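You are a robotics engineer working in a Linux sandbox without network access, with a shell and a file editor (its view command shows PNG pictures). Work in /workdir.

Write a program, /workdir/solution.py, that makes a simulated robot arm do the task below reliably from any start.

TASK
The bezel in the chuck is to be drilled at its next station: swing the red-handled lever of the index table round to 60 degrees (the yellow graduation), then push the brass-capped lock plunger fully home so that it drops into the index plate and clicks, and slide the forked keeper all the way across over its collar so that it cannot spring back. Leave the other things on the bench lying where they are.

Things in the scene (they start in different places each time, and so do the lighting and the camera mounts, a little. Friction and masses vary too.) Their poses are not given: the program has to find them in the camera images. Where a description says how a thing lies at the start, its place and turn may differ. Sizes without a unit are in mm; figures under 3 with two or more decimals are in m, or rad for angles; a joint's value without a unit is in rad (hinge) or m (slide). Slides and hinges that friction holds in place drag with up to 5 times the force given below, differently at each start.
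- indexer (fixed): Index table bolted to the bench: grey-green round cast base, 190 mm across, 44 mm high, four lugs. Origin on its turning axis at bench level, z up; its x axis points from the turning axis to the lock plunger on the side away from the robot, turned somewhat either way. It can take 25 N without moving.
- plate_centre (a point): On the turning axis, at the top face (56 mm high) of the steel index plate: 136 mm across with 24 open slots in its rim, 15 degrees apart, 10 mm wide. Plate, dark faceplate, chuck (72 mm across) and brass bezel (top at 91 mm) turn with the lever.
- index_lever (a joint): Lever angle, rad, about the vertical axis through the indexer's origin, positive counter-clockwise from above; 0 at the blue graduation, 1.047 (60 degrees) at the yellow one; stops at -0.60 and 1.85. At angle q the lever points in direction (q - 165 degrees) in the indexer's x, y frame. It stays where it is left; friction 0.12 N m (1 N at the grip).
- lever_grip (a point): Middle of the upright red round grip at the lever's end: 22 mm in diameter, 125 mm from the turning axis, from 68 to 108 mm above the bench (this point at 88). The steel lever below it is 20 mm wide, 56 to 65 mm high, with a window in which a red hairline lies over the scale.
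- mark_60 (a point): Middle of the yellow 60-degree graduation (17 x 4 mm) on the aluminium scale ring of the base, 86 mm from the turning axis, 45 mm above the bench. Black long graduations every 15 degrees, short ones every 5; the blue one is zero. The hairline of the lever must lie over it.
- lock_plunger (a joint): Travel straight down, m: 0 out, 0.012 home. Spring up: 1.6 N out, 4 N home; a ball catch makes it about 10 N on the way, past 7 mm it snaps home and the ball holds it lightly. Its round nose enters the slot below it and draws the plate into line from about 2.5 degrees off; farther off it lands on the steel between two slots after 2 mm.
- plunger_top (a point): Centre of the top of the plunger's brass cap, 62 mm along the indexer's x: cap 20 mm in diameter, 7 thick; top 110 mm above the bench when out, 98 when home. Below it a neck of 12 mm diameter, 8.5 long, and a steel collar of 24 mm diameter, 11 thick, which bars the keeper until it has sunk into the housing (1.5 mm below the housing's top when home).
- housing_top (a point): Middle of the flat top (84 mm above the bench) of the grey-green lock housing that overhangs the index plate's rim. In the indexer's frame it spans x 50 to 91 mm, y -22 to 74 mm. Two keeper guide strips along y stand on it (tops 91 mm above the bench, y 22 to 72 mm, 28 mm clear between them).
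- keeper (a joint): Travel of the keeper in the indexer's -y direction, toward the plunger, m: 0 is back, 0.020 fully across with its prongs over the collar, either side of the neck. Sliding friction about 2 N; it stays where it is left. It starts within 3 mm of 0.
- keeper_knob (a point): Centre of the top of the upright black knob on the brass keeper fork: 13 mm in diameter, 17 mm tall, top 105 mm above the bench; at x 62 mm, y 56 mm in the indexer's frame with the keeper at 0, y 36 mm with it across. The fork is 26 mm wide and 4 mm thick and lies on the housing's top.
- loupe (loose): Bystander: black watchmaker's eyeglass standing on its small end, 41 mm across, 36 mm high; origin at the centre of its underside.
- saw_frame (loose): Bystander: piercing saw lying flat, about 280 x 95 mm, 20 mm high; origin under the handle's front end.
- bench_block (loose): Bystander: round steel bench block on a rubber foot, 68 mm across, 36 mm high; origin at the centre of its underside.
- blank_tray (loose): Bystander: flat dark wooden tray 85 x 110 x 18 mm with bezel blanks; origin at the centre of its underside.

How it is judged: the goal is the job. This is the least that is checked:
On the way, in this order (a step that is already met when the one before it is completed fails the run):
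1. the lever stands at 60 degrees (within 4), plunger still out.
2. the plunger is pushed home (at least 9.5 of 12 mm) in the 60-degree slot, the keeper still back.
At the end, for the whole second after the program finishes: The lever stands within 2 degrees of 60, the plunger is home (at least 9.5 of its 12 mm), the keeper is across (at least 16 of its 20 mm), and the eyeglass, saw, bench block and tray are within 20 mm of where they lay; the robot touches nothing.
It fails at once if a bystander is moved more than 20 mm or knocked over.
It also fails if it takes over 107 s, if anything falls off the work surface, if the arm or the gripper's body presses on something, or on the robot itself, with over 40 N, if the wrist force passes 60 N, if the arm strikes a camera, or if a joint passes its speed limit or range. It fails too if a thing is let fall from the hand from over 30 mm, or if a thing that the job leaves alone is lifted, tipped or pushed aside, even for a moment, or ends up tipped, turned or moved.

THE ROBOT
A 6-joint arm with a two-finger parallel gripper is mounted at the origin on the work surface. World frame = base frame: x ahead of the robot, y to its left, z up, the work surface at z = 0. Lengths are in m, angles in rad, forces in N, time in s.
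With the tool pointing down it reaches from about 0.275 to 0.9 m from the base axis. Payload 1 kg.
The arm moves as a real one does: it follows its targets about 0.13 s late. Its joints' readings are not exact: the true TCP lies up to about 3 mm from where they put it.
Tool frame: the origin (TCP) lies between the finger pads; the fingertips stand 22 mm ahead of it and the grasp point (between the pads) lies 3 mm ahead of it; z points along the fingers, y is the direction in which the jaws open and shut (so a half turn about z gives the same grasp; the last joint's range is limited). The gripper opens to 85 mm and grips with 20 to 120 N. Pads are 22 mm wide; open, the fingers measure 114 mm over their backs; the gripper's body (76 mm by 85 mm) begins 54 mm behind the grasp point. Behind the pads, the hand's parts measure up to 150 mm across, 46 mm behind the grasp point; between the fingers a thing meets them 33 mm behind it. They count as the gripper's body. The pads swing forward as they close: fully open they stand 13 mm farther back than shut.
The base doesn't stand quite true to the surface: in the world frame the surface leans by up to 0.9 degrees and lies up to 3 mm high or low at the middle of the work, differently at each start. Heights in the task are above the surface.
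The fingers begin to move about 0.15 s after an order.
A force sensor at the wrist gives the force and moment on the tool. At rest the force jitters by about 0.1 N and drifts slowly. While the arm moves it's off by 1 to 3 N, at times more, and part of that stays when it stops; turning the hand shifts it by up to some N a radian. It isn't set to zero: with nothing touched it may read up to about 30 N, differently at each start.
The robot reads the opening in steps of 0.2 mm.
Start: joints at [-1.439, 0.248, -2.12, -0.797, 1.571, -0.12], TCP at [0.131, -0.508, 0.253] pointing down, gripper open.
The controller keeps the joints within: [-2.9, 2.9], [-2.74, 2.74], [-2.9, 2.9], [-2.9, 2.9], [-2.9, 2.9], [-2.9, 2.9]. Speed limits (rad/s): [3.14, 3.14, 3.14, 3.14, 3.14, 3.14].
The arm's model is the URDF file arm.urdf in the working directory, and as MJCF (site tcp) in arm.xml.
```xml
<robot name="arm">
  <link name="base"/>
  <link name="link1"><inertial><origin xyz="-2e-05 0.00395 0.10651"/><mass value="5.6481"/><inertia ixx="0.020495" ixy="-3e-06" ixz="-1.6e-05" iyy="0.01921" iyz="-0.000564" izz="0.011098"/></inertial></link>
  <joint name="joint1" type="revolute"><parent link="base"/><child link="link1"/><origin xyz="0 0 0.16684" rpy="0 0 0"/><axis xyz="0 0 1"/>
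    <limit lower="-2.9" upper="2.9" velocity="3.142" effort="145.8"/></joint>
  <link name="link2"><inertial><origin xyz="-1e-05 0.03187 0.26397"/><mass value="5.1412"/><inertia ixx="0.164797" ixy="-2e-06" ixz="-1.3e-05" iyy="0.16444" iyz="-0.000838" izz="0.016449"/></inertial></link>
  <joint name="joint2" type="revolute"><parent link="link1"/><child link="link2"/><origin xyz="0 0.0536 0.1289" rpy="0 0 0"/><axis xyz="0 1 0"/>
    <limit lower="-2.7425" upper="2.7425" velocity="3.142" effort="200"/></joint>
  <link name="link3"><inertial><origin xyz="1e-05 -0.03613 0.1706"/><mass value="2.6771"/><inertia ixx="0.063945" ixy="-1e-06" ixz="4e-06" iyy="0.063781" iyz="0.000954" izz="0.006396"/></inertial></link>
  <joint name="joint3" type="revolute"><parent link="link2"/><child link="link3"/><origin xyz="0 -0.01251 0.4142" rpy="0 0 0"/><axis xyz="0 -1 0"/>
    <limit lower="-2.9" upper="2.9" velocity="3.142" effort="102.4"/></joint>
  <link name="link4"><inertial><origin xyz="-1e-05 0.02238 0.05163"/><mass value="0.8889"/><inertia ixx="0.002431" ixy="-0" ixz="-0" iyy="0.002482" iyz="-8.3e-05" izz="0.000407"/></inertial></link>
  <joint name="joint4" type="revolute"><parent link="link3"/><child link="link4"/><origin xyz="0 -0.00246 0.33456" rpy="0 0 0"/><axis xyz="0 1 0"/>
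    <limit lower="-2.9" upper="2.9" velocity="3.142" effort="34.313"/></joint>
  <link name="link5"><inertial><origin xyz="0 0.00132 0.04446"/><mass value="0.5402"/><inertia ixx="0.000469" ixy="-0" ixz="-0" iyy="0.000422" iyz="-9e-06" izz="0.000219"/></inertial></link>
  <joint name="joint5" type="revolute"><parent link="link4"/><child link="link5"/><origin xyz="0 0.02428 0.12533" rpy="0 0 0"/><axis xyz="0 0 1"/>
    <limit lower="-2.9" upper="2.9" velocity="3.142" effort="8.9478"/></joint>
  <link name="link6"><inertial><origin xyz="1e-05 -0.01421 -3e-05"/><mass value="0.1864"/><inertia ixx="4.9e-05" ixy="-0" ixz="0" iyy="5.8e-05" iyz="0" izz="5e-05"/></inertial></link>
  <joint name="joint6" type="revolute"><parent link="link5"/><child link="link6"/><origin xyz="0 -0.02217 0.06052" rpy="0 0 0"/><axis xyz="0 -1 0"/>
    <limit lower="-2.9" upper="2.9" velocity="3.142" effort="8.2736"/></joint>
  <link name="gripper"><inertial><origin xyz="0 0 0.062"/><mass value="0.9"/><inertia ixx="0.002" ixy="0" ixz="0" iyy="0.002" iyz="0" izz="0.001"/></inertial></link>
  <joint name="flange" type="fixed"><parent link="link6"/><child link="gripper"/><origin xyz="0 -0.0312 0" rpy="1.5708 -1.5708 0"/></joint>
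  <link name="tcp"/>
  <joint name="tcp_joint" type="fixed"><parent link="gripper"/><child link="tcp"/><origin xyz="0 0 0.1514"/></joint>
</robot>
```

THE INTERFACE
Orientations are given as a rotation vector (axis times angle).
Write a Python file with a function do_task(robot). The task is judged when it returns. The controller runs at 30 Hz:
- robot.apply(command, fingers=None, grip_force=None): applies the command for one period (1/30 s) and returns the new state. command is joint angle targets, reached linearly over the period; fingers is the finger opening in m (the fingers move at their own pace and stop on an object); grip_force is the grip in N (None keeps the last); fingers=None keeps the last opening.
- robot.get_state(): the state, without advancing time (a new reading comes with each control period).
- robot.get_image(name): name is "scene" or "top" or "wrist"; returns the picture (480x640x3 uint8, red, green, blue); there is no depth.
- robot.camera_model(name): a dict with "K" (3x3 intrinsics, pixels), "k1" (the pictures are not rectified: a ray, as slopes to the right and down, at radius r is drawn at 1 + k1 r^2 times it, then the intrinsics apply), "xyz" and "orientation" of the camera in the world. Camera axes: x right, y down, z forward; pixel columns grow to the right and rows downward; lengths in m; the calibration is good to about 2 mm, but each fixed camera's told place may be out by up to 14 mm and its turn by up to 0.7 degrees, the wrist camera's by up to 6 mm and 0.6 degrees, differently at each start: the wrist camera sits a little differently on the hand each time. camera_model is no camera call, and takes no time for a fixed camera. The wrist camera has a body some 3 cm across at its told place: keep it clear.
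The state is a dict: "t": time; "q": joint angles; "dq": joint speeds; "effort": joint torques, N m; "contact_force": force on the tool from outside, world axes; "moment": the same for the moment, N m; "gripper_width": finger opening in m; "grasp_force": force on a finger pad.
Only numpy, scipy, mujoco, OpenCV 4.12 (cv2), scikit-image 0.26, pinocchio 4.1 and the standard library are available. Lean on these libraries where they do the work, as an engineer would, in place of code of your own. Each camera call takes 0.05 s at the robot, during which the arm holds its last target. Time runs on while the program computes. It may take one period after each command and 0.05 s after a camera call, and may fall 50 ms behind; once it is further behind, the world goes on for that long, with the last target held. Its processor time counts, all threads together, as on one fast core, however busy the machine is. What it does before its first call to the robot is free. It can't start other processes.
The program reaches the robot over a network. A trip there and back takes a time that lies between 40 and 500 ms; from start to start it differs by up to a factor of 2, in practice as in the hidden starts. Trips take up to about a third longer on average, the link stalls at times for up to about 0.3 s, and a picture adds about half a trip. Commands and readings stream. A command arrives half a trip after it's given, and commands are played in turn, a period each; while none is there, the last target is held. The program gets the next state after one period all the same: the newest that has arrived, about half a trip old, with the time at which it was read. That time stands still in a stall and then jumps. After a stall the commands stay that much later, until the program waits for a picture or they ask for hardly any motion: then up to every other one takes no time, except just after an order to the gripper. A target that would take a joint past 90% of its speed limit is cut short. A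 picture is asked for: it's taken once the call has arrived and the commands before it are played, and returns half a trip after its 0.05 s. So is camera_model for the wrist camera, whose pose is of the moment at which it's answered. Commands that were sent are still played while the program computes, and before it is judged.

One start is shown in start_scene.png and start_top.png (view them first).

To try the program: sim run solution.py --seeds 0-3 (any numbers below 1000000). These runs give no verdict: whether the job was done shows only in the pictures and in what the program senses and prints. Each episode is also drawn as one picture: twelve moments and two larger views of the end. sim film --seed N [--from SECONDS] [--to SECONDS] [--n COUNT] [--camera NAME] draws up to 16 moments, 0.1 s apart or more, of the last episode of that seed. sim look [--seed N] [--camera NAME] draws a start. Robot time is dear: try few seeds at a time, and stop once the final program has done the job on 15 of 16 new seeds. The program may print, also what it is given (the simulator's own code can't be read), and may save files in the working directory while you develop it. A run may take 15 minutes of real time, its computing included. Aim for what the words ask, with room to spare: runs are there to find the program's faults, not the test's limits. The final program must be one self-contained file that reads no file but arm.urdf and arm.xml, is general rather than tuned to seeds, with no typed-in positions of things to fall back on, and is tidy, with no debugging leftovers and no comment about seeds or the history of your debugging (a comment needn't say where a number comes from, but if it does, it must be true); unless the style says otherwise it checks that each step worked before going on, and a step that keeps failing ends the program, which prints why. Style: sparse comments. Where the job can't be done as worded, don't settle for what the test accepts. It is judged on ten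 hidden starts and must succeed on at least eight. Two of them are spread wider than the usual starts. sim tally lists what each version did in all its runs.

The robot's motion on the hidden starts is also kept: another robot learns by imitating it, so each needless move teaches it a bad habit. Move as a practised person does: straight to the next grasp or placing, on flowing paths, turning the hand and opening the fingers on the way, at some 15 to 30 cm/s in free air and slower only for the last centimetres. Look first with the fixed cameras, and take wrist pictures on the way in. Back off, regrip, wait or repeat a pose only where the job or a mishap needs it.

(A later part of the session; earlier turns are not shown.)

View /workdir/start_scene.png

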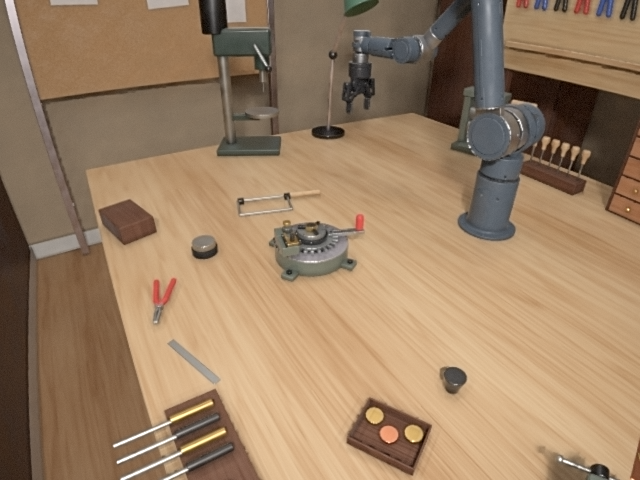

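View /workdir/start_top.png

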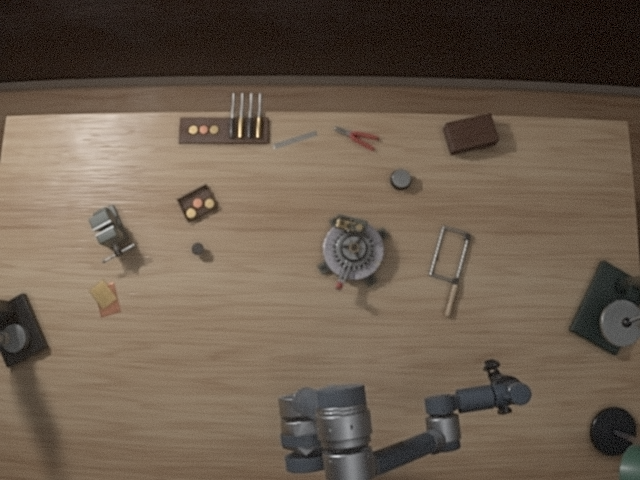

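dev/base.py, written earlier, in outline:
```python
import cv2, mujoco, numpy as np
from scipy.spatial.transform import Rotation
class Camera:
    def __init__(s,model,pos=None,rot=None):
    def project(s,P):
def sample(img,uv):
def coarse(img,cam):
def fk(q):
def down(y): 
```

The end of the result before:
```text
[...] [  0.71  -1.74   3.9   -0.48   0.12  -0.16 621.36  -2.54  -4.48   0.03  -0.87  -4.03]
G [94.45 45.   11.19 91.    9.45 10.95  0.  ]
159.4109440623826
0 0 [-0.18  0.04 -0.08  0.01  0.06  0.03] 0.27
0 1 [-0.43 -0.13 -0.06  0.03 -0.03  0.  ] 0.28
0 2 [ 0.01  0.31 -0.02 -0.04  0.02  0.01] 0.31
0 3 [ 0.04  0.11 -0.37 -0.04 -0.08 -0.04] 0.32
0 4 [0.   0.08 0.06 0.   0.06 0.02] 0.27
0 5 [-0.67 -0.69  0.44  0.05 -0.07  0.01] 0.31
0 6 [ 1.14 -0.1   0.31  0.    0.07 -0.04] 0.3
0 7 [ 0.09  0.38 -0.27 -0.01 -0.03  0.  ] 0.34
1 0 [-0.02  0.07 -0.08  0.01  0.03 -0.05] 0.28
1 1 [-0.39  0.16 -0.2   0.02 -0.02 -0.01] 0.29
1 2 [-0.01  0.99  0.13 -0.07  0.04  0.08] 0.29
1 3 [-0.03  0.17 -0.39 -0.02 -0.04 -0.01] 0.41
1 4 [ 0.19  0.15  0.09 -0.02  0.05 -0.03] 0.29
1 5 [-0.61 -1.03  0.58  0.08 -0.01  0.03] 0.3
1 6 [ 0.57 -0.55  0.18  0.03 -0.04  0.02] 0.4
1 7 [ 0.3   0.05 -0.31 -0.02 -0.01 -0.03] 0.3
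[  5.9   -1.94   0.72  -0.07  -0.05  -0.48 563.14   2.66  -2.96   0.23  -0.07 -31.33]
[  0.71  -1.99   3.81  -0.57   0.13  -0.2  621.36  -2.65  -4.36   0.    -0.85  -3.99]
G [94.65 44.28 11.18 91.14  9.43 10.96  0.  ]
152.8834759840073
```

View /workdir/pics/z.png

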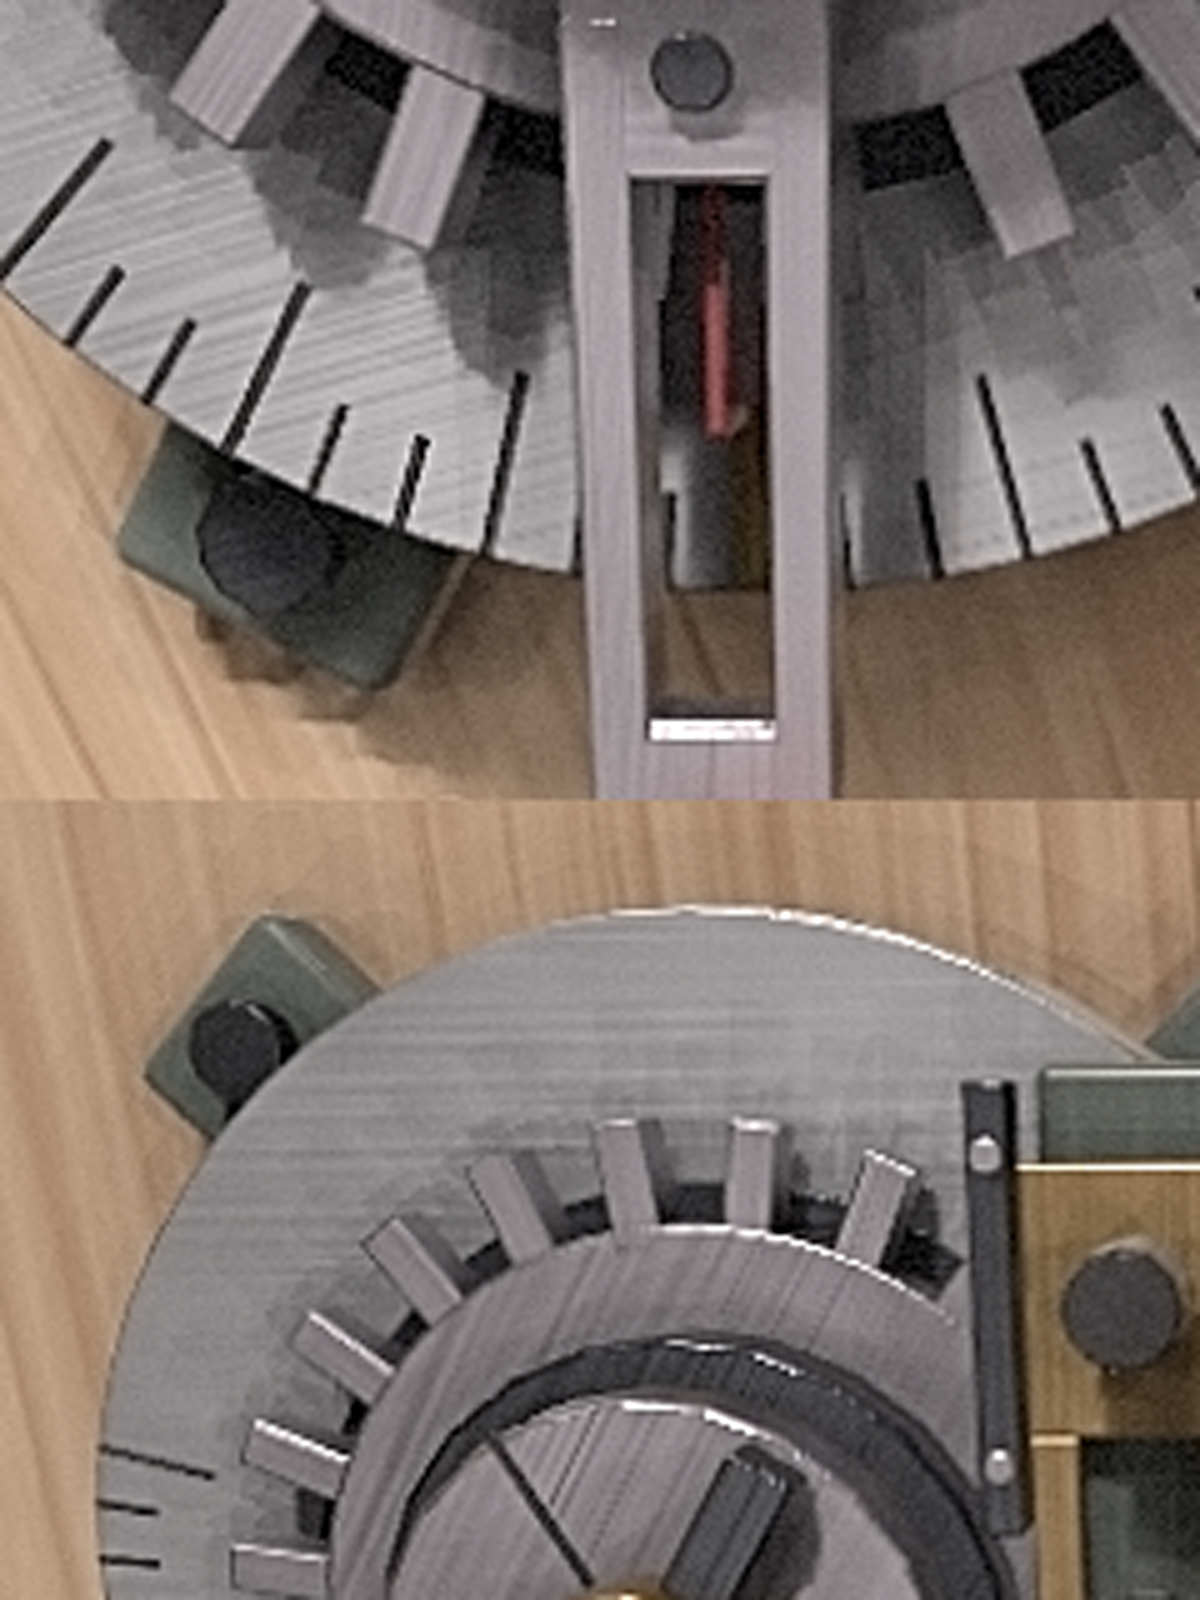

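```bash
cd /workdir; cat > solution.py <<'E'
"""Index table: swing the lever to 60 degrees, press the plunger home, slide the keeper across.

The top camera finds the table roughly. Wrist pictures then fit an edge model of the finger pads
(which locates the camera on the hand) and of the table (its pose, lever, plunger and keeper).
"""
from collections import namedtuple

import cv2
import mujoco
import numpy as np
from scipy.interpolate import BPoly
from scipy.linalg import cholesky
from scipy.ndimage import gaussian_filter1d
from scipy.spatial.transform import Rotation

cv2.setNumThreads(1)

MM = 1e-3
DEG = np.pi / 180
PERIOD = 1 / 30
TRIES = 3

# Indexer, in its own frame.
RING_RADIUS, RING_Z = 95 * MM, 45 * MM
GRIP_ARM, GRIP_RADIUS, GRIP_TOP = 125 * MM, 11 * MM, 108 * MM
LEVER_ZERO, LEVER_GOAL = -165 * DEG, 60 * DEG
LOCK_X, CAP_TOP, PLUNGER_TRAVEL = 62 * MM, 110 * MM, 12 * MM
KNOB_Y, KNOB_RADIUS, KEEPER_TRAVEL = 56 * MM, 6.5 * MM, 20 * MM

# Gripper, in the tool frame.
TIP_SHUT, TIP_OPEN, PAD_HALF_WIDTH = 22 * MM, 9 * MM, 11 * MM

# Fingertip heights above the bench, and speeds.
LOOK_Z, GRASP_Z, PUSH_Z, CLEAR_Z = 220 * MM, 75 * MM, 95 * MM, 160 * MM
TRAVEL_SPEED, SWING_SPEED, CONTACT_SPEED, CREEP_SPEED = 0.28, 0.15, 0.025, 0.006

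# Layout of the estimated state: wrist camera mount error, indexer pose, indexer joints.
MOUNT_SHIFT, MOUNT_TURN, ORIGIN, LEAN = slice(0, 3), slice(3, 6), slice(6, 9), slice(9, 11)
YAW, LEVER, PLUNGER, KEEPER = 11, 12, 13, 14


class StepFailed(Exception):
    pass


def wrap(angle):
    return (angle + np.pi) % (2 * np.pi) - np.pi


def polar(radius, angle, z):
    return np.stack(np.broadcast_arrays(radius * np.cos(angle), radius * np.sin(angle), z), -1)


def matrix(rotvec):
    return cv2.Rodrigues(np.asarray(rotvec, float))[0]


def turn_z(angle):
    return matrix([0, 0, angle])


# ---------------------------------------------------------------- pictures

class Camera(namedtuple("Camera", "K k1 pos rot")):
    @classmethod
    def from_model(cls, model):
        return cls(np.asarray(model["K"]), model["k1"], np.asarray(model["xyz"]), matrix(model["orientation"]))

    def moved(self, pos, rot):
        return self._replace(pos=pos + rot @ self.pos, rot=rot @ self.rot)

    def project(self, points):
        local = (points - self.pos) @ self.rot
        ray = local[..., :2] / local[..., 2:]
        ray = ray * (1 + self.k1 * (ray ** 2).sum(-1, keepdims=True))
        return ray * np.diag(self.K)[:2] + self.K[:2, 2]


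def sample(channel, pixels, outside=0.0):
    return cv2.remap(channel, pixels.astype(np.float32), None, cv2.INTER_LINEAR, borderValue=outside)


def channels(image):
    """Yellow is high on brass and wood and near zero on steel; red is high on the grip."""
    r, g, b = cv2.split(cv2.GaussianBlur(image.astype(np.float32), (0, 0), 0.8))
    light = (r + g + b) / 3
    level = np.median(light[::8, ::8])
    return {"light": light / level, "yellow": 4 * (g - b) / level, "red": 2 * (r - 2 * g + b) / level,
            "yellow hue": np.log((g + 8) / (b + 8)), "red hue": np.log((r + 8) * (b + 8) / (g + 8) ** 2)}


def find_disc(maps, camera, middle, reach, step):
    """Centre of the grey scale ring on the wooden bench and the bearing of the red grip, or None."""
    ticks = np.arange(-reach, reach, step)
    x, y = np.meshgrid(middle[0] + ticks, middle[1] + ticks, indexing="ij")
    hue = maps["yellow hue"]
    pixels = camera.project(np.dstack([x, y, np.full_like(x, RING_Z)]))
    plan = sample(hue, pixels, float(np.median(hue[::8, ::8])))
    n = int(0.12 / step)
    radius = step * np.hypot(*np.mgrid[-n:n + 1, -n:n + 1])
    ring = (radius > 60 * MM) & (radius < RING_RADIUS)
    bench = (radius > RING_RADIUS) & (radius < 118 * MM)
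    score = cv2.filter2D(plan, -1, np.float32(bench / bench.sum() - ring / ring.sum()))
    angles = np.arange(360) * DEG
    for _ in range(4):
        best = np.unravel_index(score.argmax(), score.shape)
        centre = np.array([x[best], y[best], 0.0])
        circle = centre + polar(GRIP_ARM, angles, GRIP_TOP - GRIP_RADIUS)
        red = gaussian_filter1d(sample(maps["red"], camera.project(circle[None]))[0], 2, mode="wrap")
        if score[best] > 0.05 and red.max() - np.median(red) > 0.2:
            return centre, angles[red.argmax()]
        score[np.hypot(x - centre[0], y - centre[1]) < RING_RADIUS] = 0
    return None


def find_yaw(maps, camera, centre):
    """Turn of the indexer at which the brass cap and fork best stand out from what is around them."""
    yaws = np.arctan2(centre[1], centre[0]) + np.arange(-90, 90) * DEG
    turns = Rotation.from_rotvec(np.outer(yaws, (0, 0, 1))).as_matrix()

    def mean_hue(*patches):
        points = MM * np.array([(x, y, z) for xs, ys, z in patches for x in xs for y in ys])
        return sample(maps["yellow hue"], camera.project(centre + points @ turns.transpose(0, 2, 1))).mean(1)

    brass = mean_hue(((57, 62, 67), (-5, 0, 5), 110), ((52, 72), range(20, 70, 8), 88))
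    plain = mean_hue(((56, 62, 68), (-18,), 84), ((62,), (22, 30), 84), ((40, 85), (0, 20, 40), 84))
    return yaws[(brass - plain).argmax()]


# A polyline on a part; in its channel it is brighter on its left, as seen from the camera.
Edge = namedtuple("Edge", "part channel points")


def line(part, channel, start, end, count):
    return Edge(part, channel, np.linspace(start, end, count + 1) * MM)


def left_normals(starts, ends):
    along = ends - starts
    return along[..., ::-1] * (1, -1) / np.linalg.norm(along, axis=-1, keepdims=True)


def pad_edges(opening):
    """Outline of the open pads against the bench: tip, far side and rounded near corner of each."""
    y, tip, w = opening / 2 / MM, TIP_OPEN / MM, PAD_HALF_WIDTH / MM
    outline = (((-7, y, tip), (7, y, tip)),
               ((-w, y, tip - 19), (-w, y, tip - 5)),
               ((w - 1.8, y + 1, tip - 1), (w - 1.8, y + 5, tip - 1)))
    return [line("hand", "light", *np.array(ends)[::side] * (1, side, 1), 10)
            for side in (1, -1) for ends in outline]


def find_mount_shift(maps, mount, edges):
    """Shift of the camera on the hand that puts most of the pads' outline on dark-to-light steps."""
    starts, ends = (np.vstack([e.points[rows] for e in edges]) for rows in (np.s_[:-1:2], np.s_[1::2]))
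    normals = left_normals(mount.project(starts), mount.project(ends))
    shifts = MM * np.mgrid[-8:9, -8:9, -8:9:2].reshape(3, -1).T
    pixels = mount.project(starts - shifts[:, None])
    rise = sample(maps["light"], pixels + 2.5 * normals) - sample(maps["light"], pixels - 2.5 * normals)
    return shifts[np.clip(rise, 0, 0.25).sum(1).argmax()]


def part_pose(x, part):
    rot = matrix([*x[LEAN], 0]) @ turn_z(x[YAW])
    shift = {"cap": (0, 0, -x[PLUNGER]), "keeper": (0, -x[KEEPER], 0)}.get(part, (0, 0, 0))
    return x[ORIGIN] + rot @ shift, (rot @ turn_z(LEVER_ZERO + x[LEVER]) if part == "lever" else rot)


def indexer_edges(x, eye, reach):
    """The indexer's edges (mm) seen from `eye`; the close-set graduations only for a short search."""
    poses = {part: part_pose(x, part) for part in ("base", "cap", "lever")}
    eyes = {part: (eye - pos) @ rot / MM for part, (pos, rot) in poses.items()}

    def cylinder(part, centre, radius, bottom, top, degrees):
        outward = polar(1, np.array(degrees) * DEG, 0)
        rim = radius * outward + (*centre, 0)
        rim[:, 2] = np.where(((eyes[part] - rim) * outward).sum(1) > 0, bottom, top)
        return Edge(part, "yellow", rim * MM)

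    def bar(part, channel, angle, span, half_width, bottom, top, count, bright):
        turn = turn_z(angle)
        for side in (1, -1):
            z = bottom if side * (eyes[part] @ turn)[1] > half_width else top
            ends = np.array([(r, side * half_width, z) for r in span]) @ turn.T
            yield line(part, channel, *ends[::-side if bright else side], count)

    def grip_sides(radius=10.4):
        axis = np.array([GRIP_ARM / MM, 0, 0])
        dx, dy, _ = eyes["lever"] - axis
        spread = np.arccos(min(radius / np.hypot(dx, dy), 1))
        for side in (1, -1):
            ends = axis + polar(radius, np.arctan2(dy, dx) + side * spread, [78, 98][::side])
            yield line("lever", "red", *ends, 6)

    edges = [
        cylinder("base", (0, 0), 94.6, 0, 44.5, range(340, 55, -2)),
        cylinder("base", (0, 0), 11.2, 91, 91, range(360, -1, -15)),
        cylinder("cap", (62, 0), 9.5, 103, 110, range(0, 361, 15)),
        line("keeper", "yellow", (75, 24, 88), (75, 66, 88), 6),
        line("keeper", "yellow", (49, 66, 88), (49, 24, 88), 6),
        line("keeper", "yellow", (57, 39.6, 88), (68, 39.6, 88), 10),
        line("keeper", "yellow", (73, 70.4, 88), (52, 70.4, 88), 10),
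        *bar("base", "yellow", LEVER_ZERO + LEVER_GOAL, (79, 92), 2, 45, 45, 8, bright=True),
        *bar("base", "yellow", LEVER_ZERO, (79, 92), 2, 45, 45, 8, bright=False),
        *bar("lever", "yellow", 0, (99, 111), 9.8, 56, 65, 12, bright=False),
        *grip_sides(),
    ]
    if reach <= 3:
        for degrees in range(-30, 106, 5):
            if degrees not in (0, 60) and abs(degrees * DEG - x[LEVER]) > 9 * DEG:
                edges += bar("base", "light", LEVER_ZERO + degrees * DEG, (89, 93), 0.6, 45, 45, 1, bright=False)
    return edges


def find_steps(channel, pixels, normals, reach):
    """Offset along each normal to the strongest rise of the channel, and whether there is one."""
    offsets = np.arange(-reach - 1, reach + 1.1, 0.5)
    profile = sample(channel, pixels[:, None] + offsets[:, None] * normals[:, None], np.nan)
    rise = np.nan_to_num(profile[:, 2:] - profile[:, :-2])
    peak = rise[:, 1:-1].argmax(1) + 1
    before, top, after = (rise[np.arange(len(rise)), peak + k] for k in (-1, 0, 1))
    found = (top > 0.05) & (top >= before) & (top >= after)
    fraction = 0.5 * (after - before) / np.maximum(2 * top - before - after, 1e-6)
    return offsets[peak + 1] + 0.5 * fraction * found, found


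class Estimate:
    """Camera mount, indexer pose and joint values with their covariance, refined picture by picture."""

    def __init__(self, mount):
        self.mount = mount
        self.x = np.zeros(15)
        self.cov = np.diag(np.r_[[5 * MM] * 3, [0.3 * DEG] * 3, 20 * MM, 20 * MM, 6 * MM, [0.5 * DEG] * 2,
                                 5 * DEG, 5 * DEG, 0.1 * MM, 2 * MM] ** 2)

    def camera(self, x):
        return self.mount._replace(pos=self.mount.pos + x[MOUNT_SHIFT], rot=matrix(x[MOUNT_TURN]) @ self.mount.rot)

    def to_world(self, local):
        pos, rot = part_pose(self.x, "base")
        return pos + rot @ local

    def to_local(self, world):
        pos, rot = part_pose(self.x, "base")
        return (world - pos) @ rot

    def expect(self, index, value, spread):
        self.x[index] = value
        self.cov[index, :] = self.cov[:, index] = 0
        self.cov[index, index] = spread ** 2

    def allow_for_arm_error(self):
        self.cov[ORIGIN, ORIGIN] += np.eye(3) * (0.7 * MM) ** 2
        self.cov[YAW, YAW] += (0.15 * DEG) ** 2

    def pixels(self, x, hand, parts, points):
        local = points.copy()
        for part, rows in parts.items():
            if part != "hand":
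                pos, rot = part_pose(x, part)
                local[rows] = (pos + points[rows] @ rot.T - hand[0]) @ hand[1]
        return self.camera(x).project(local)

    def fit(self, maps, hand, outline, reaches):
        """Draws the outline onto the picture's edges; returns, for each part, the share that matches."""
        prior, weight = self.x.copy(), cholesky(np.linalg.inv(self.cov))
        for reach in reaches:
            edges = outline(self.x, self.camera(self.x).moved(*hand).pos, reach)
            starts = np.vstack([e.points[:-1] for e in edges])
            ends = np.vstack([e.points[1:] for e in edges])
            part, channel = np.array([e[:2] for e in edges for _ in e.points[1:]]).T
            parts = {str(name): part == name for name in np.unique(part)}

            pixels = self.pixels(self.x, hand, parts, starts)
            normals = left_normals(pixels, self.pixels(self.x, hand, parts, ends))
            offset, found = np.zeros(len(pixels)), np.zeros(len(pixels), bool)
            for name in np.unique(channel):
                rows = channel == name
                offset[rows], found[rows] = find_steps(maps[name], pixels[rows], normals[rows], reach)

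            # Linearised least squares, Cauchy-weighted on the edges but not on the prior.
            slopes = np.stack([((self.pixels(self.x + nudge, hand, parts, starts) - pixels) * normals).sum(1)
                               for nudge in 1e-5 * np.eye(len(prior))], 1) / 1e-5
            design = np.vstack([slopes[found], weight])
            wanted = np.r_[offset[found], weight @ (prior - self.x)]
            scale = np.r_[np.full(found.sum(), reach / 3), np.full(len(prior), np.inf)]
            step = np.zeros(len(prior))
            for _ in range(8):
                trust = 1 / (1 + ((design @ step - wanted) / scale) ** 2)
                information = design.T @ (design * trust[:, None])
                step = np.linalg.solve(information, design.T @ (trust * wanted))
            self.x = self.x + step
        self.cov = np.linalg.inv(information)
        matched = found & (abs(offset - slopes @ step) < 1.5)
        return {name: matched[rows].mean() for name, rows in parts.items()}


# ---------------------------------------------------------------- motion
# A pose is (x, y, z, yaw): where the shut fingertips are, with the hand pointing down.

def hand_down(yaw):
    return turn_z(yaw) @ np.diag([1.0, -1.0, -1.0])


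def bezier(*poses):
    return BPoly(np.array(poses, float)[:, None], [0, 1])(np.linspace(0, 1, 200))


def pace(path, speed, start_speed=0.0, end_speed=0.0, accel=0.8):
    """Resamples a path to one pose a period, with ramps at the ends and easing off in bends."""
    scaled = path * (1, 1, 1, 0.12)
    s = np.r_[0, np.cumsum(np.linalg.norm(np.diff(scaled, axis=0), axis=1) + 1e-9)]
    bend = np.linalg.norm(np.gradient(np.gradient(scaled, s, axis=0), s, axis=0), axis=1)
    square = np.minimum(speed ** 2, accel / (bend + 1e-6))
    square[[0, -1]] = start_speed ** 2, end_speed ** 2
    square = np.minimum.accumulate(square - 2 * accel * s) + 2 * accel * s
    square = np.minimum.accumulate((square + accel * s)[::-1])[::-1] - accel * s
    v = np.sqrt(np.maximum(square, 1e-10))
    t = np.r_[0, np.cumsum(2 * np.diff(s) / (v[1:] + v[:-1]))]
    ticks = np.linspace(0, t[-1], max(round(t[-1] / PERIOD), 1) + 1)[1:]
    return np.stack([np.interp(ticks, t, column) for column in path.T], 1)


class Arm:
    def __init__(self, robot, model):
        self.robot, self.model, self.data = robot, model, mujoco.MjData(model)
        self.state = robot.get_state()
        self.trace = []
        self.q = np.array(self.state["q"])
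        pos, rot = self.forward(self.q)
        yaw = np.arctan2(rot[1, 0], rot[0, 0])
        self.pose = np.r_[pos - (0, 0, TIP_SHUT), yaw]
        self.start_lean = Rotation.from_matrix(rot @ hand_down(yaw).T).as_rotvec()

    def forward(self, q):
        self.data.qpos[:] = q
        mujoco.mj_kinematics(self.model, self.data)
        return self.data.site("tcp").xpos.copy(), self.data.site("tcp").xmat.reshape(3, 3).copy()

    def inverse(self, pos, rot):
        q, jacobian = self.q.copy(), np.zeros((6, 6))
        for _ in range(10):
            at, facing = self.forward(q)
            error = np.r_[pos - at, Rotation.from_matrix(rot @ facing.T).as_rotvec()]
            if abs(error).max() < 1e-5 and (abs(q) < self.model.jnt_range[:, 1] - 0.03).all():
                return q
            mujoco.mj_comPos(self.model, self.data)
            mujoco.mj_jacSite(self.model, self.data, jacobian[:3], jacobian[3:], self.data.site("tcp").id)
            q += np.linalg.solve(jacobian, error)
        raise StepFailed(f"the hand cannot reach {pos.round(3)}")

    def step(self, pose, **gripper):
        self.start_lean *= 0.9
        self.q = self.inverse(pose[:3] + (0, 0, TIP_SHUT), matrix(self.start_lean) @ hand_down(pose[3]))
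        self.pose = np.array(pose)
        self.state = self.robot.apply(self.q, **gripper)
        self.trace.append(self.state)

    def follow(self, poses, until=None, **gripper):
        for pose in poses:
            if until and until():
                return
            self.step(pose, **gripper)
            gripper = {}

    def hold(self, seconds, until=None, **gripper):
        self.follow([self.pose] * round(seconds / PERIOD), until, **gripper)

    def force_over(self, limit):
        """A test that the force on the hand has grown by `limit` from what it reads now."""
        rest = np.mean([state["contact_force"] for state in self.trace[-5:]], 0)
        return lambda: np.linalg.norm(self.state["contact_force"] - rest) > limit

    def tip(self, state):
        pos, rot = self.forward(state["q"])
        return pos + TIP_SHUT * rot[:, 2]

    def photograph(self, **gripper):
        """A wrist picture once the arm has settled, and the hand's pose in it."""
        self.hold(0.3, **gripper)
        image = self.robot.get_image("wrist")
        self.state = self.robot.get_state()
        self.hold(0.6, until=lambda: abs(self.state["dq"]).max() < 0.03)
        return channels(image), self.forward(self.state["q"])


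# ---------------------------------------------------------------- the job

class Job:
    def __init__(self, robot, model):
        self.robot = robot
        self.arm = Arm(robot, model)
        self.est = None
        self.holding = False

    def pose_at(self, local, yaw):
        """Hand pose at a place and turn given in the indexer's frame, kept within the last joint's range."""
        pos = self.est.to_world(local)
        bearing = np.arctan2(pos[1], pos[0])
        return np.r_[pos, bearing + np.clip(self.est.x[YAW] + yaw - bearing, -2.65, 2.65)]

    def lever_pose(self, angle, radius=GRIP_ARM):
        return self.pose_at(polar(radius, LEVER_ZERO + angle, GRASP_Z), LEVER_ZERO + angle + np.pi)

    def lock_pose(self, y, z):
        return self.pose_at((LOCK_X, y, z), 90 * DEG)

    def raised(self, pose, z):
        return np.r_[pose[:2], max(pose[2], self.est.x[ORIGIN][2] + z), pose[3]]

    def hop(self, goal, z):
        """Path that leaves upward, crosses at about height z and comes straight down on the goal."""
        start, over = self.raised(self.arm.pose, z), self.raised(goal, z)
        return bezier(self.arm.pose, start, start, over, over, goal)

    def hand_angle(self):
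        x, y, _ = self.est.to_local(self.arm.tip(self.arm.state))
        return wrap(np.arctan2(y, x) - LEVER_ZERO)

    def look(self, **gripper):
        maps, hand = self.arm.photograph(**gripper)
        self.est.allow_for_arm_error()
        if self.holding:
            self.est.expect(LEVER, self.hand_angle(), 2 * DEG)
        return self.est.fit(maps, hand, indexer_edges, (8, 5, 3, 2))

    def locate(self):
        arm, robot = self.arm, self.robot
        wrist = Camera.from_model(robot.camera_model("wrist"))
        pos, rot = arm.forward(robot.get_state()["q"])
        mount = wrist.moved(-rot.T @ pos, rot.T)
        top = Camera.from_model(robot.camera_model("top"))
        for _ in range(TRIES):
            sighting = find_disc(channels(robot.get_image("top")), top, (0.5, 0), 0.55, 3 * MM)
            if sighting:
                break
        else:
            raise StepFailed("the top camera does not show the index table")

        for attempt in range(TRIES):
            centre, bearing = sighting
            view = np.r_[centre + polar(40 * MM, bearing, LOOK_Z + attempt * 30 * MM), wrap(bearing + np.pi)]
            arm.follow(pace(bezier(arm.pose, view), TRAVEL_SPEED))
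            maps, hand = arm.photograph()
            est = self.est = Estimate(mount)
            pads = pad_edges(arm.state["gripper_width"])
            est.x[MOUNT_SHIFT] = find_mount_shift(maps, mount, pads)
            pads_match = est.fit(maps, hand, lambda *_: pads, (4, 3, 2))["hand"]
            camera = est.camera(est.x).moved(*hand)
            centre, bearing = sighting = find_disc(maps, camera, centre, 0.18, 2 * MM) or sighting
            est.x[ORIGIN], est.x[YAW] = centre, find_yaw(maps, camera, centre)
            est.x[LEVER] = wrap(bearing - est.x[YAW] - LEVER_ZERO)
            match = est.fit(maps, hand, indexer_edges, (8, 8, 5, 3, 2))
            if pads_match > 0.6 and match["base"] > 0.5 and match["lever"] > 0.2 and match["keeper"] > 0.3:
                return
        raise StepFailed("the wrist pictures do not match the fingers and the index table")

    def grasp_lever(self):
        arm, est = self.arm, self.est
        for _ in range(TRIES):
            grasp = self.lever_pose(est.x[LEVER])
            over = self.raised(grasp, CLEAR_Z)
            if arm.pose[2] > over[2]:
                path = bezier(arm.pose, self.raised(grasp, CLEAR_Z + 30 * MM), over, grasp)
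            else:
                path = self.hop(grasp, CLEAR_Z)
            arm.follow(pace(path, TRAVEL_SPEED), fingers=44 * MM)
            self.holding = True
            self.look(fingers=0.0, grip_force=20)
            arm.hold(1.0, until=lambda: arm.state["gripper_width"] < 2 * GRIP_RADIUS + 1 * MM)
            if abs(arm.state["gripper_width"] - 2 * GRIP_RADIUS) < 3 * MM:
                return
            self.release()
        raise StepFailed("the fingers did not close on the lever's grip")

    def release(self):
        self.arm.hold(0.3, fingers=44 * MM)
        self.holding = False

    def swing_lever(self):
        arm, est = self.arm, self.est
        self.grasp_lever()
        miss = LEVER_GOAL - self.hand_angle()
        turn = miss + np.sign(miss) * 0.5 * DEG  # friction leaves the hand a little behind its target
        for _ in range(TRIES + 1):
            x, y, _ = est.to_local(arm.pose[:3])
            angles = wrap(np.arctan2(y, x) - LEVER_ZERO) + np.linspace(0, turn, 200)
            path = np.array([self.lever_pose(angle, np.hypot(x, y)) for angle in angles])
            blocked = arm.force_over(28)
            arm.follow(pace(path + arm.pose - path[0], SWING_SPEED, accel=0.5), until=blocked)
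            if blocked():
                raise StepFailed("the lever is blocked")
            match = self.look()
            turn = LEVER_GOAL - est.x[LEVER]
            if abs(turn) < 0.8 * DEG and match["base"] > 0.2:
                self.release()
                return
        raise StepFailed(f"the lever stays at {est.x[LEVER] / DEG:.1f} degrees")

    def press_plunger(self, overtravel):
        """Presses the cap and hops on to behind the keeper's knob; returns how far the cap went down."""
        arm, est = self.arm, self.est
        poses = pace(self.hop(self.lock_pose(0, CAP_TOP + 6 * MM), 145 * MM), TRAVEL_SPEED, end_speed=CONTACT_SPEED)
        clear = np.argmax(poses[:, 2] > est.x[ORIGIN][2] + GRIP_TOP + 10 * MM)
        arm.follow(poses[:clear])
        arm.follow(poses[clear:], fingers=0.0, grip_force=60)

        since = len(arm.trace)
        bottom = self.lock_pose(0, CAP_TOP - PLUNGER_TRAVEL - overtravel)
        arm.follow(pace(bezier(arm.pose, bottom), CONTACT_SPEED, CONTACT_SPEED), until=arm.force_over(22))
        arm.hold(0.25)
        behind = self.lock_pose(self.push_y(est.x[KEEPER]) + 10 * MM, PUSH_Z + 6 * MM)
        arm.follow(pace(self.hop(behind, 128 * MM), TRAVEL_SPEED, end_speed=2 * CONTACT_SPEED))
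        tips = est.to_local(np.array([arm.tip(state) for state in arm.trace[since:]]))
        return CAP_TOP - tips[abs(tips[:, 1]) < 10 * MM, 2].min(initial=CAP_TOP)

    @staticmethod
    def push_y(travel):
        return KNOB_Y - travel + KNOB_RADIUS + PAD_HALF_WIDTH

    def push_keeper(self):
        """Pushes the knob to its stop, withdraws and looks; returns whether the keeper is across."""
        arm, est = self.arm, self.est
        touch, across = self.push_y(est.x[KEEPER]), self.push_y(KEEPER_TRAVEL)
        since, stopped = len(arm.trace), arm.force_over(18)

        def seated():
            return stopped() or est.to_local(arm.tip(arm.state))[1] < across + 1 * MM

        def to(y):
            return self.lock_pose(y, PUSH_Z)

        arm.follow(pace(bezier(arm.pose, to(touch + 10 * MM), to(touch + 3 * MM)),
                        2 * CONTACT_SPEED, 2 * CONTACT_SPEED, CONTACT_SPEED))
        arm.follow(pace(bezier(arm.pose, to(across - 1 * MM)), CONTACT_SPEED, CONTACT_SPEED, CREEP_SPEED), stopped)
        # The arm gives by some millimetres under the keeper's friction, so the target runs on past the stop.
        arm.follow(pace(bezier(arm.pose, to(across - 9 * MM)), CREEP_SPEED, CREEP_SPEED), seated)

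        back = est.to_local(arm.tip(arm.state))[1] + 5 * MM
        arm.follow(pace(bezier(arm.pose, to(back), to(back), self.lock_pose(back, 140 * MM),
                               self.lock_pose(15 * MM, CLEAR_Z)), TRAVEL_SPEED))
        tips = est.to_local(np.array([arm.tip(state) for state in arm.trace[since:]]))
        travel = self.push_y(0) - tips[tips[:, 2] < PUSH_Z + 5 * MM, 1].min(initial=touch)
        est.expect(KEEPER, travel, 3 * MM)
        est.expect(PLUNGER, PLUNGER_TRAVEL if travel > KEEPER_TRAVEL / 2 else 0, 3 * MM)
        match = self.look()
        return match["keeper"] > 0.45 and est.x[KEEPER] > KEEPER_TRAVEL - 1.5 * MM

    def lock(self):
        for attempt in range(TRIES):
            depth = self.press_plunger((1 + attempt) * MM)
            if depth > 8.5 * MM:
                if self.push_keeper():
                    return
                why = f"the keeper stops at {self.est.x[KEEPER] / MM:.1f} mm"
            else:
                why = f"the plunger stops after {depth / MM:.1f} mm"
                if depth < 4 * MM and attempt < TRIES - 1:
                    self.swing_lever()
            print(f"Try {attempt + 1}: {why}")
        raise StepFailed(why)

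    def withdraw(self):
        if self.holding:
            self.release()
        if self.est:
            self.arm.follow(pace(bezier(self.arm.pose, self.raised(self.arm.pose, CLEAR_Z)), SWING_SPEED))


def do_task(robot):
    job = Job(robot, mujoco.MjModel.from_xml_path("arm.xml"))
    try:
        job.locate()
        job.swing_lever()
        job.lock()
    except StepFailed as why:
        print(f"Stopped: {why}")
        job.withdraw()
    else:
        print(f"Done: lever set at {job.est.x[LEVER] / DEG:.1f} degrees, plunger home, "
              f"keeper at {job.est.x[KEEPER] / MM:.1f} mm")
E
cat >> dev/rec.py <<'E'
_U=np.array([1e3]*3+[1/DEG]*3+[1e3]*3+[1/DEG]*4+[1e3]*2)
_fit=Estimate.fit
def _f(s,*a):
    r=_fit(s,*a);MARK.append(('fit',len(LOG),s.x.copy(),r))
    print(round(LOG[-1][1]['t'],1),(s.x*_U).round(1).tolist(),{k:round(float(v),2) for k,v in r.items()});return r
Estimate.fit=_f
def _wrap(n):
    g=getattr(Job,n)
    def h(s,*a):
        MARK.append((n,len(LOG),s.est.x.copy()));r=g(s,*a)
        if r is not None:print(n,r)
        return r
    setattr(Job,n,h)
for _n in ('press_plunger','push_keeper','grasp_lever','release'):_wrap(_n)
E
cat > dev/off.py <<'E'
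import sys;sys.path.insert(0,'.');sys.path.insert(0,'dev')
from solution import *
from base import fk
import pickle,glob,time
np.set_printoptions(precision=2,suppress=True,linewidth=200)
U=np.array([1e3]*3+[1/DEG]*3+[1e3]*3+[1/DEG]*4+[1e3]*2)
D=pickle.load(open('data/start_0.pkl','rb'));cam=Camera.from_model(D['top'][1])
for s in range(2,14):
    t=time.time();print(find_disc(channels(cv2.imread(f'data/top_{s}.png')[...,::-1]),cam,(.5,0),.55,.003),round(time.time()-t,3))
for f in sorted(glob.glob('data/run_*'))[:2]:
    D=pickle.load(open(f,'rb'));c,st=D['cams']['wrist'];p,R=fk(st['q']);mount=Camera.from_model(c).moved(-R.T@p,R.T)
    e=Estimate(mount);n,im,i=D['pics'][1];hand=fk(D['log'][i][1]['q']);t=time.time();maps=channels(im);pads=pad_edges(.085413)
    e.x[:3]=find_mount_shift(maps,mount,pads);print(e.x[:3]*1e3,e.fit(maps,hand,lambda *_:pads,(4,3,2)))
    cam=e.camera(e.x).moved(*hand);c,a=find_disc(maps,cam,hand[0],.18,.002);y=find_yaw(maps,cam,c);e.x[ORIGIN]=c;e.x[YAW]=y;e.x[LEVER]=wrap(a-y-LEVER_ZERO)
    print(e.fit(maps,hand,indexer_edges,(8,8,5,3,2)),e.x*U,time.time()-t)
print(pace(bezier([0,0,0,0],[0,0,0,0]),.1),len(pace(bezier([0,0,0,0],[0.002,0,0,0]),.1)))
E
python dev/off.py
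```

```text
(array([0.55, 0.04, 0.  ]), np.float64(3.001966313430247)) 0.065
(array([ 0.63, -0.  ,  0.  ]), np.float64(2.9670597283903604)) 0.043
(array([0.58, 0.12, 0.  ]), np.float64(3.263765701229396)) 0.045
(array([ 0.63, -0.03,  0.  ]), np.float64(2.670353755551324)) 0.036
(array([0.55, 0.02, 0.  ]), np.float64(3.717551306747922)) 0.047
(array([0.57, 0.19, 0.  ]), np.float64(3.2812189937493397)) 0.048
(array([0.54, 0.16, 0.  ]), np.float64(4.066617157146788)) 0.043
(array([ 0.63, -0.01,  0.  ]), np.float64(4.276056667386108)) 0.044
(array([ 0.55, -0.  ,  0.  ]), np.float64(3.07177948351002)) 0.046
(array([0.54, 0.05, 0.  ]), np.float64(2.478367537831948)) 0.042
(array([0.58, 0.1 , 0.  ]), np.float64(2.8623399732707004)) 0.042
(array([0.6, 0.1, 0. ]), np.float64(2.5132741228718345)) 0.042
[ 6. -1.  0.] {'hand': np.float64(1.0)}
{'base': np.float64(0.8688524590163934), 'cap': np.float64(1.0), 'keeper': np.float64(1.0), 'lever': np.float64(1.0)} [  5.51  -1.39   0.6    0.02   0.01  -0.27 563.08   2.89  -2.91   0.32  -0.01 -31.51   9.84  -0.     1.92] 0.07987332344055176
[-1. -1.  6.] {'hand': np.float64(1.0)}
{'base': np.float64(0.8636363636363636), 'cap': np.float64(0.875), 'keeper': np.float64(1.0), 'lever': np.float64(1.0)} [  0.9   -0.81   4.38  -0.23  -0.14   0.1  620.23  -1.42  -4.74   0.32  -0.44  -4.32 -17.88   0.     0.84] 0.07648777961730957
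[[0. 0. 0. 0.]] 4
```

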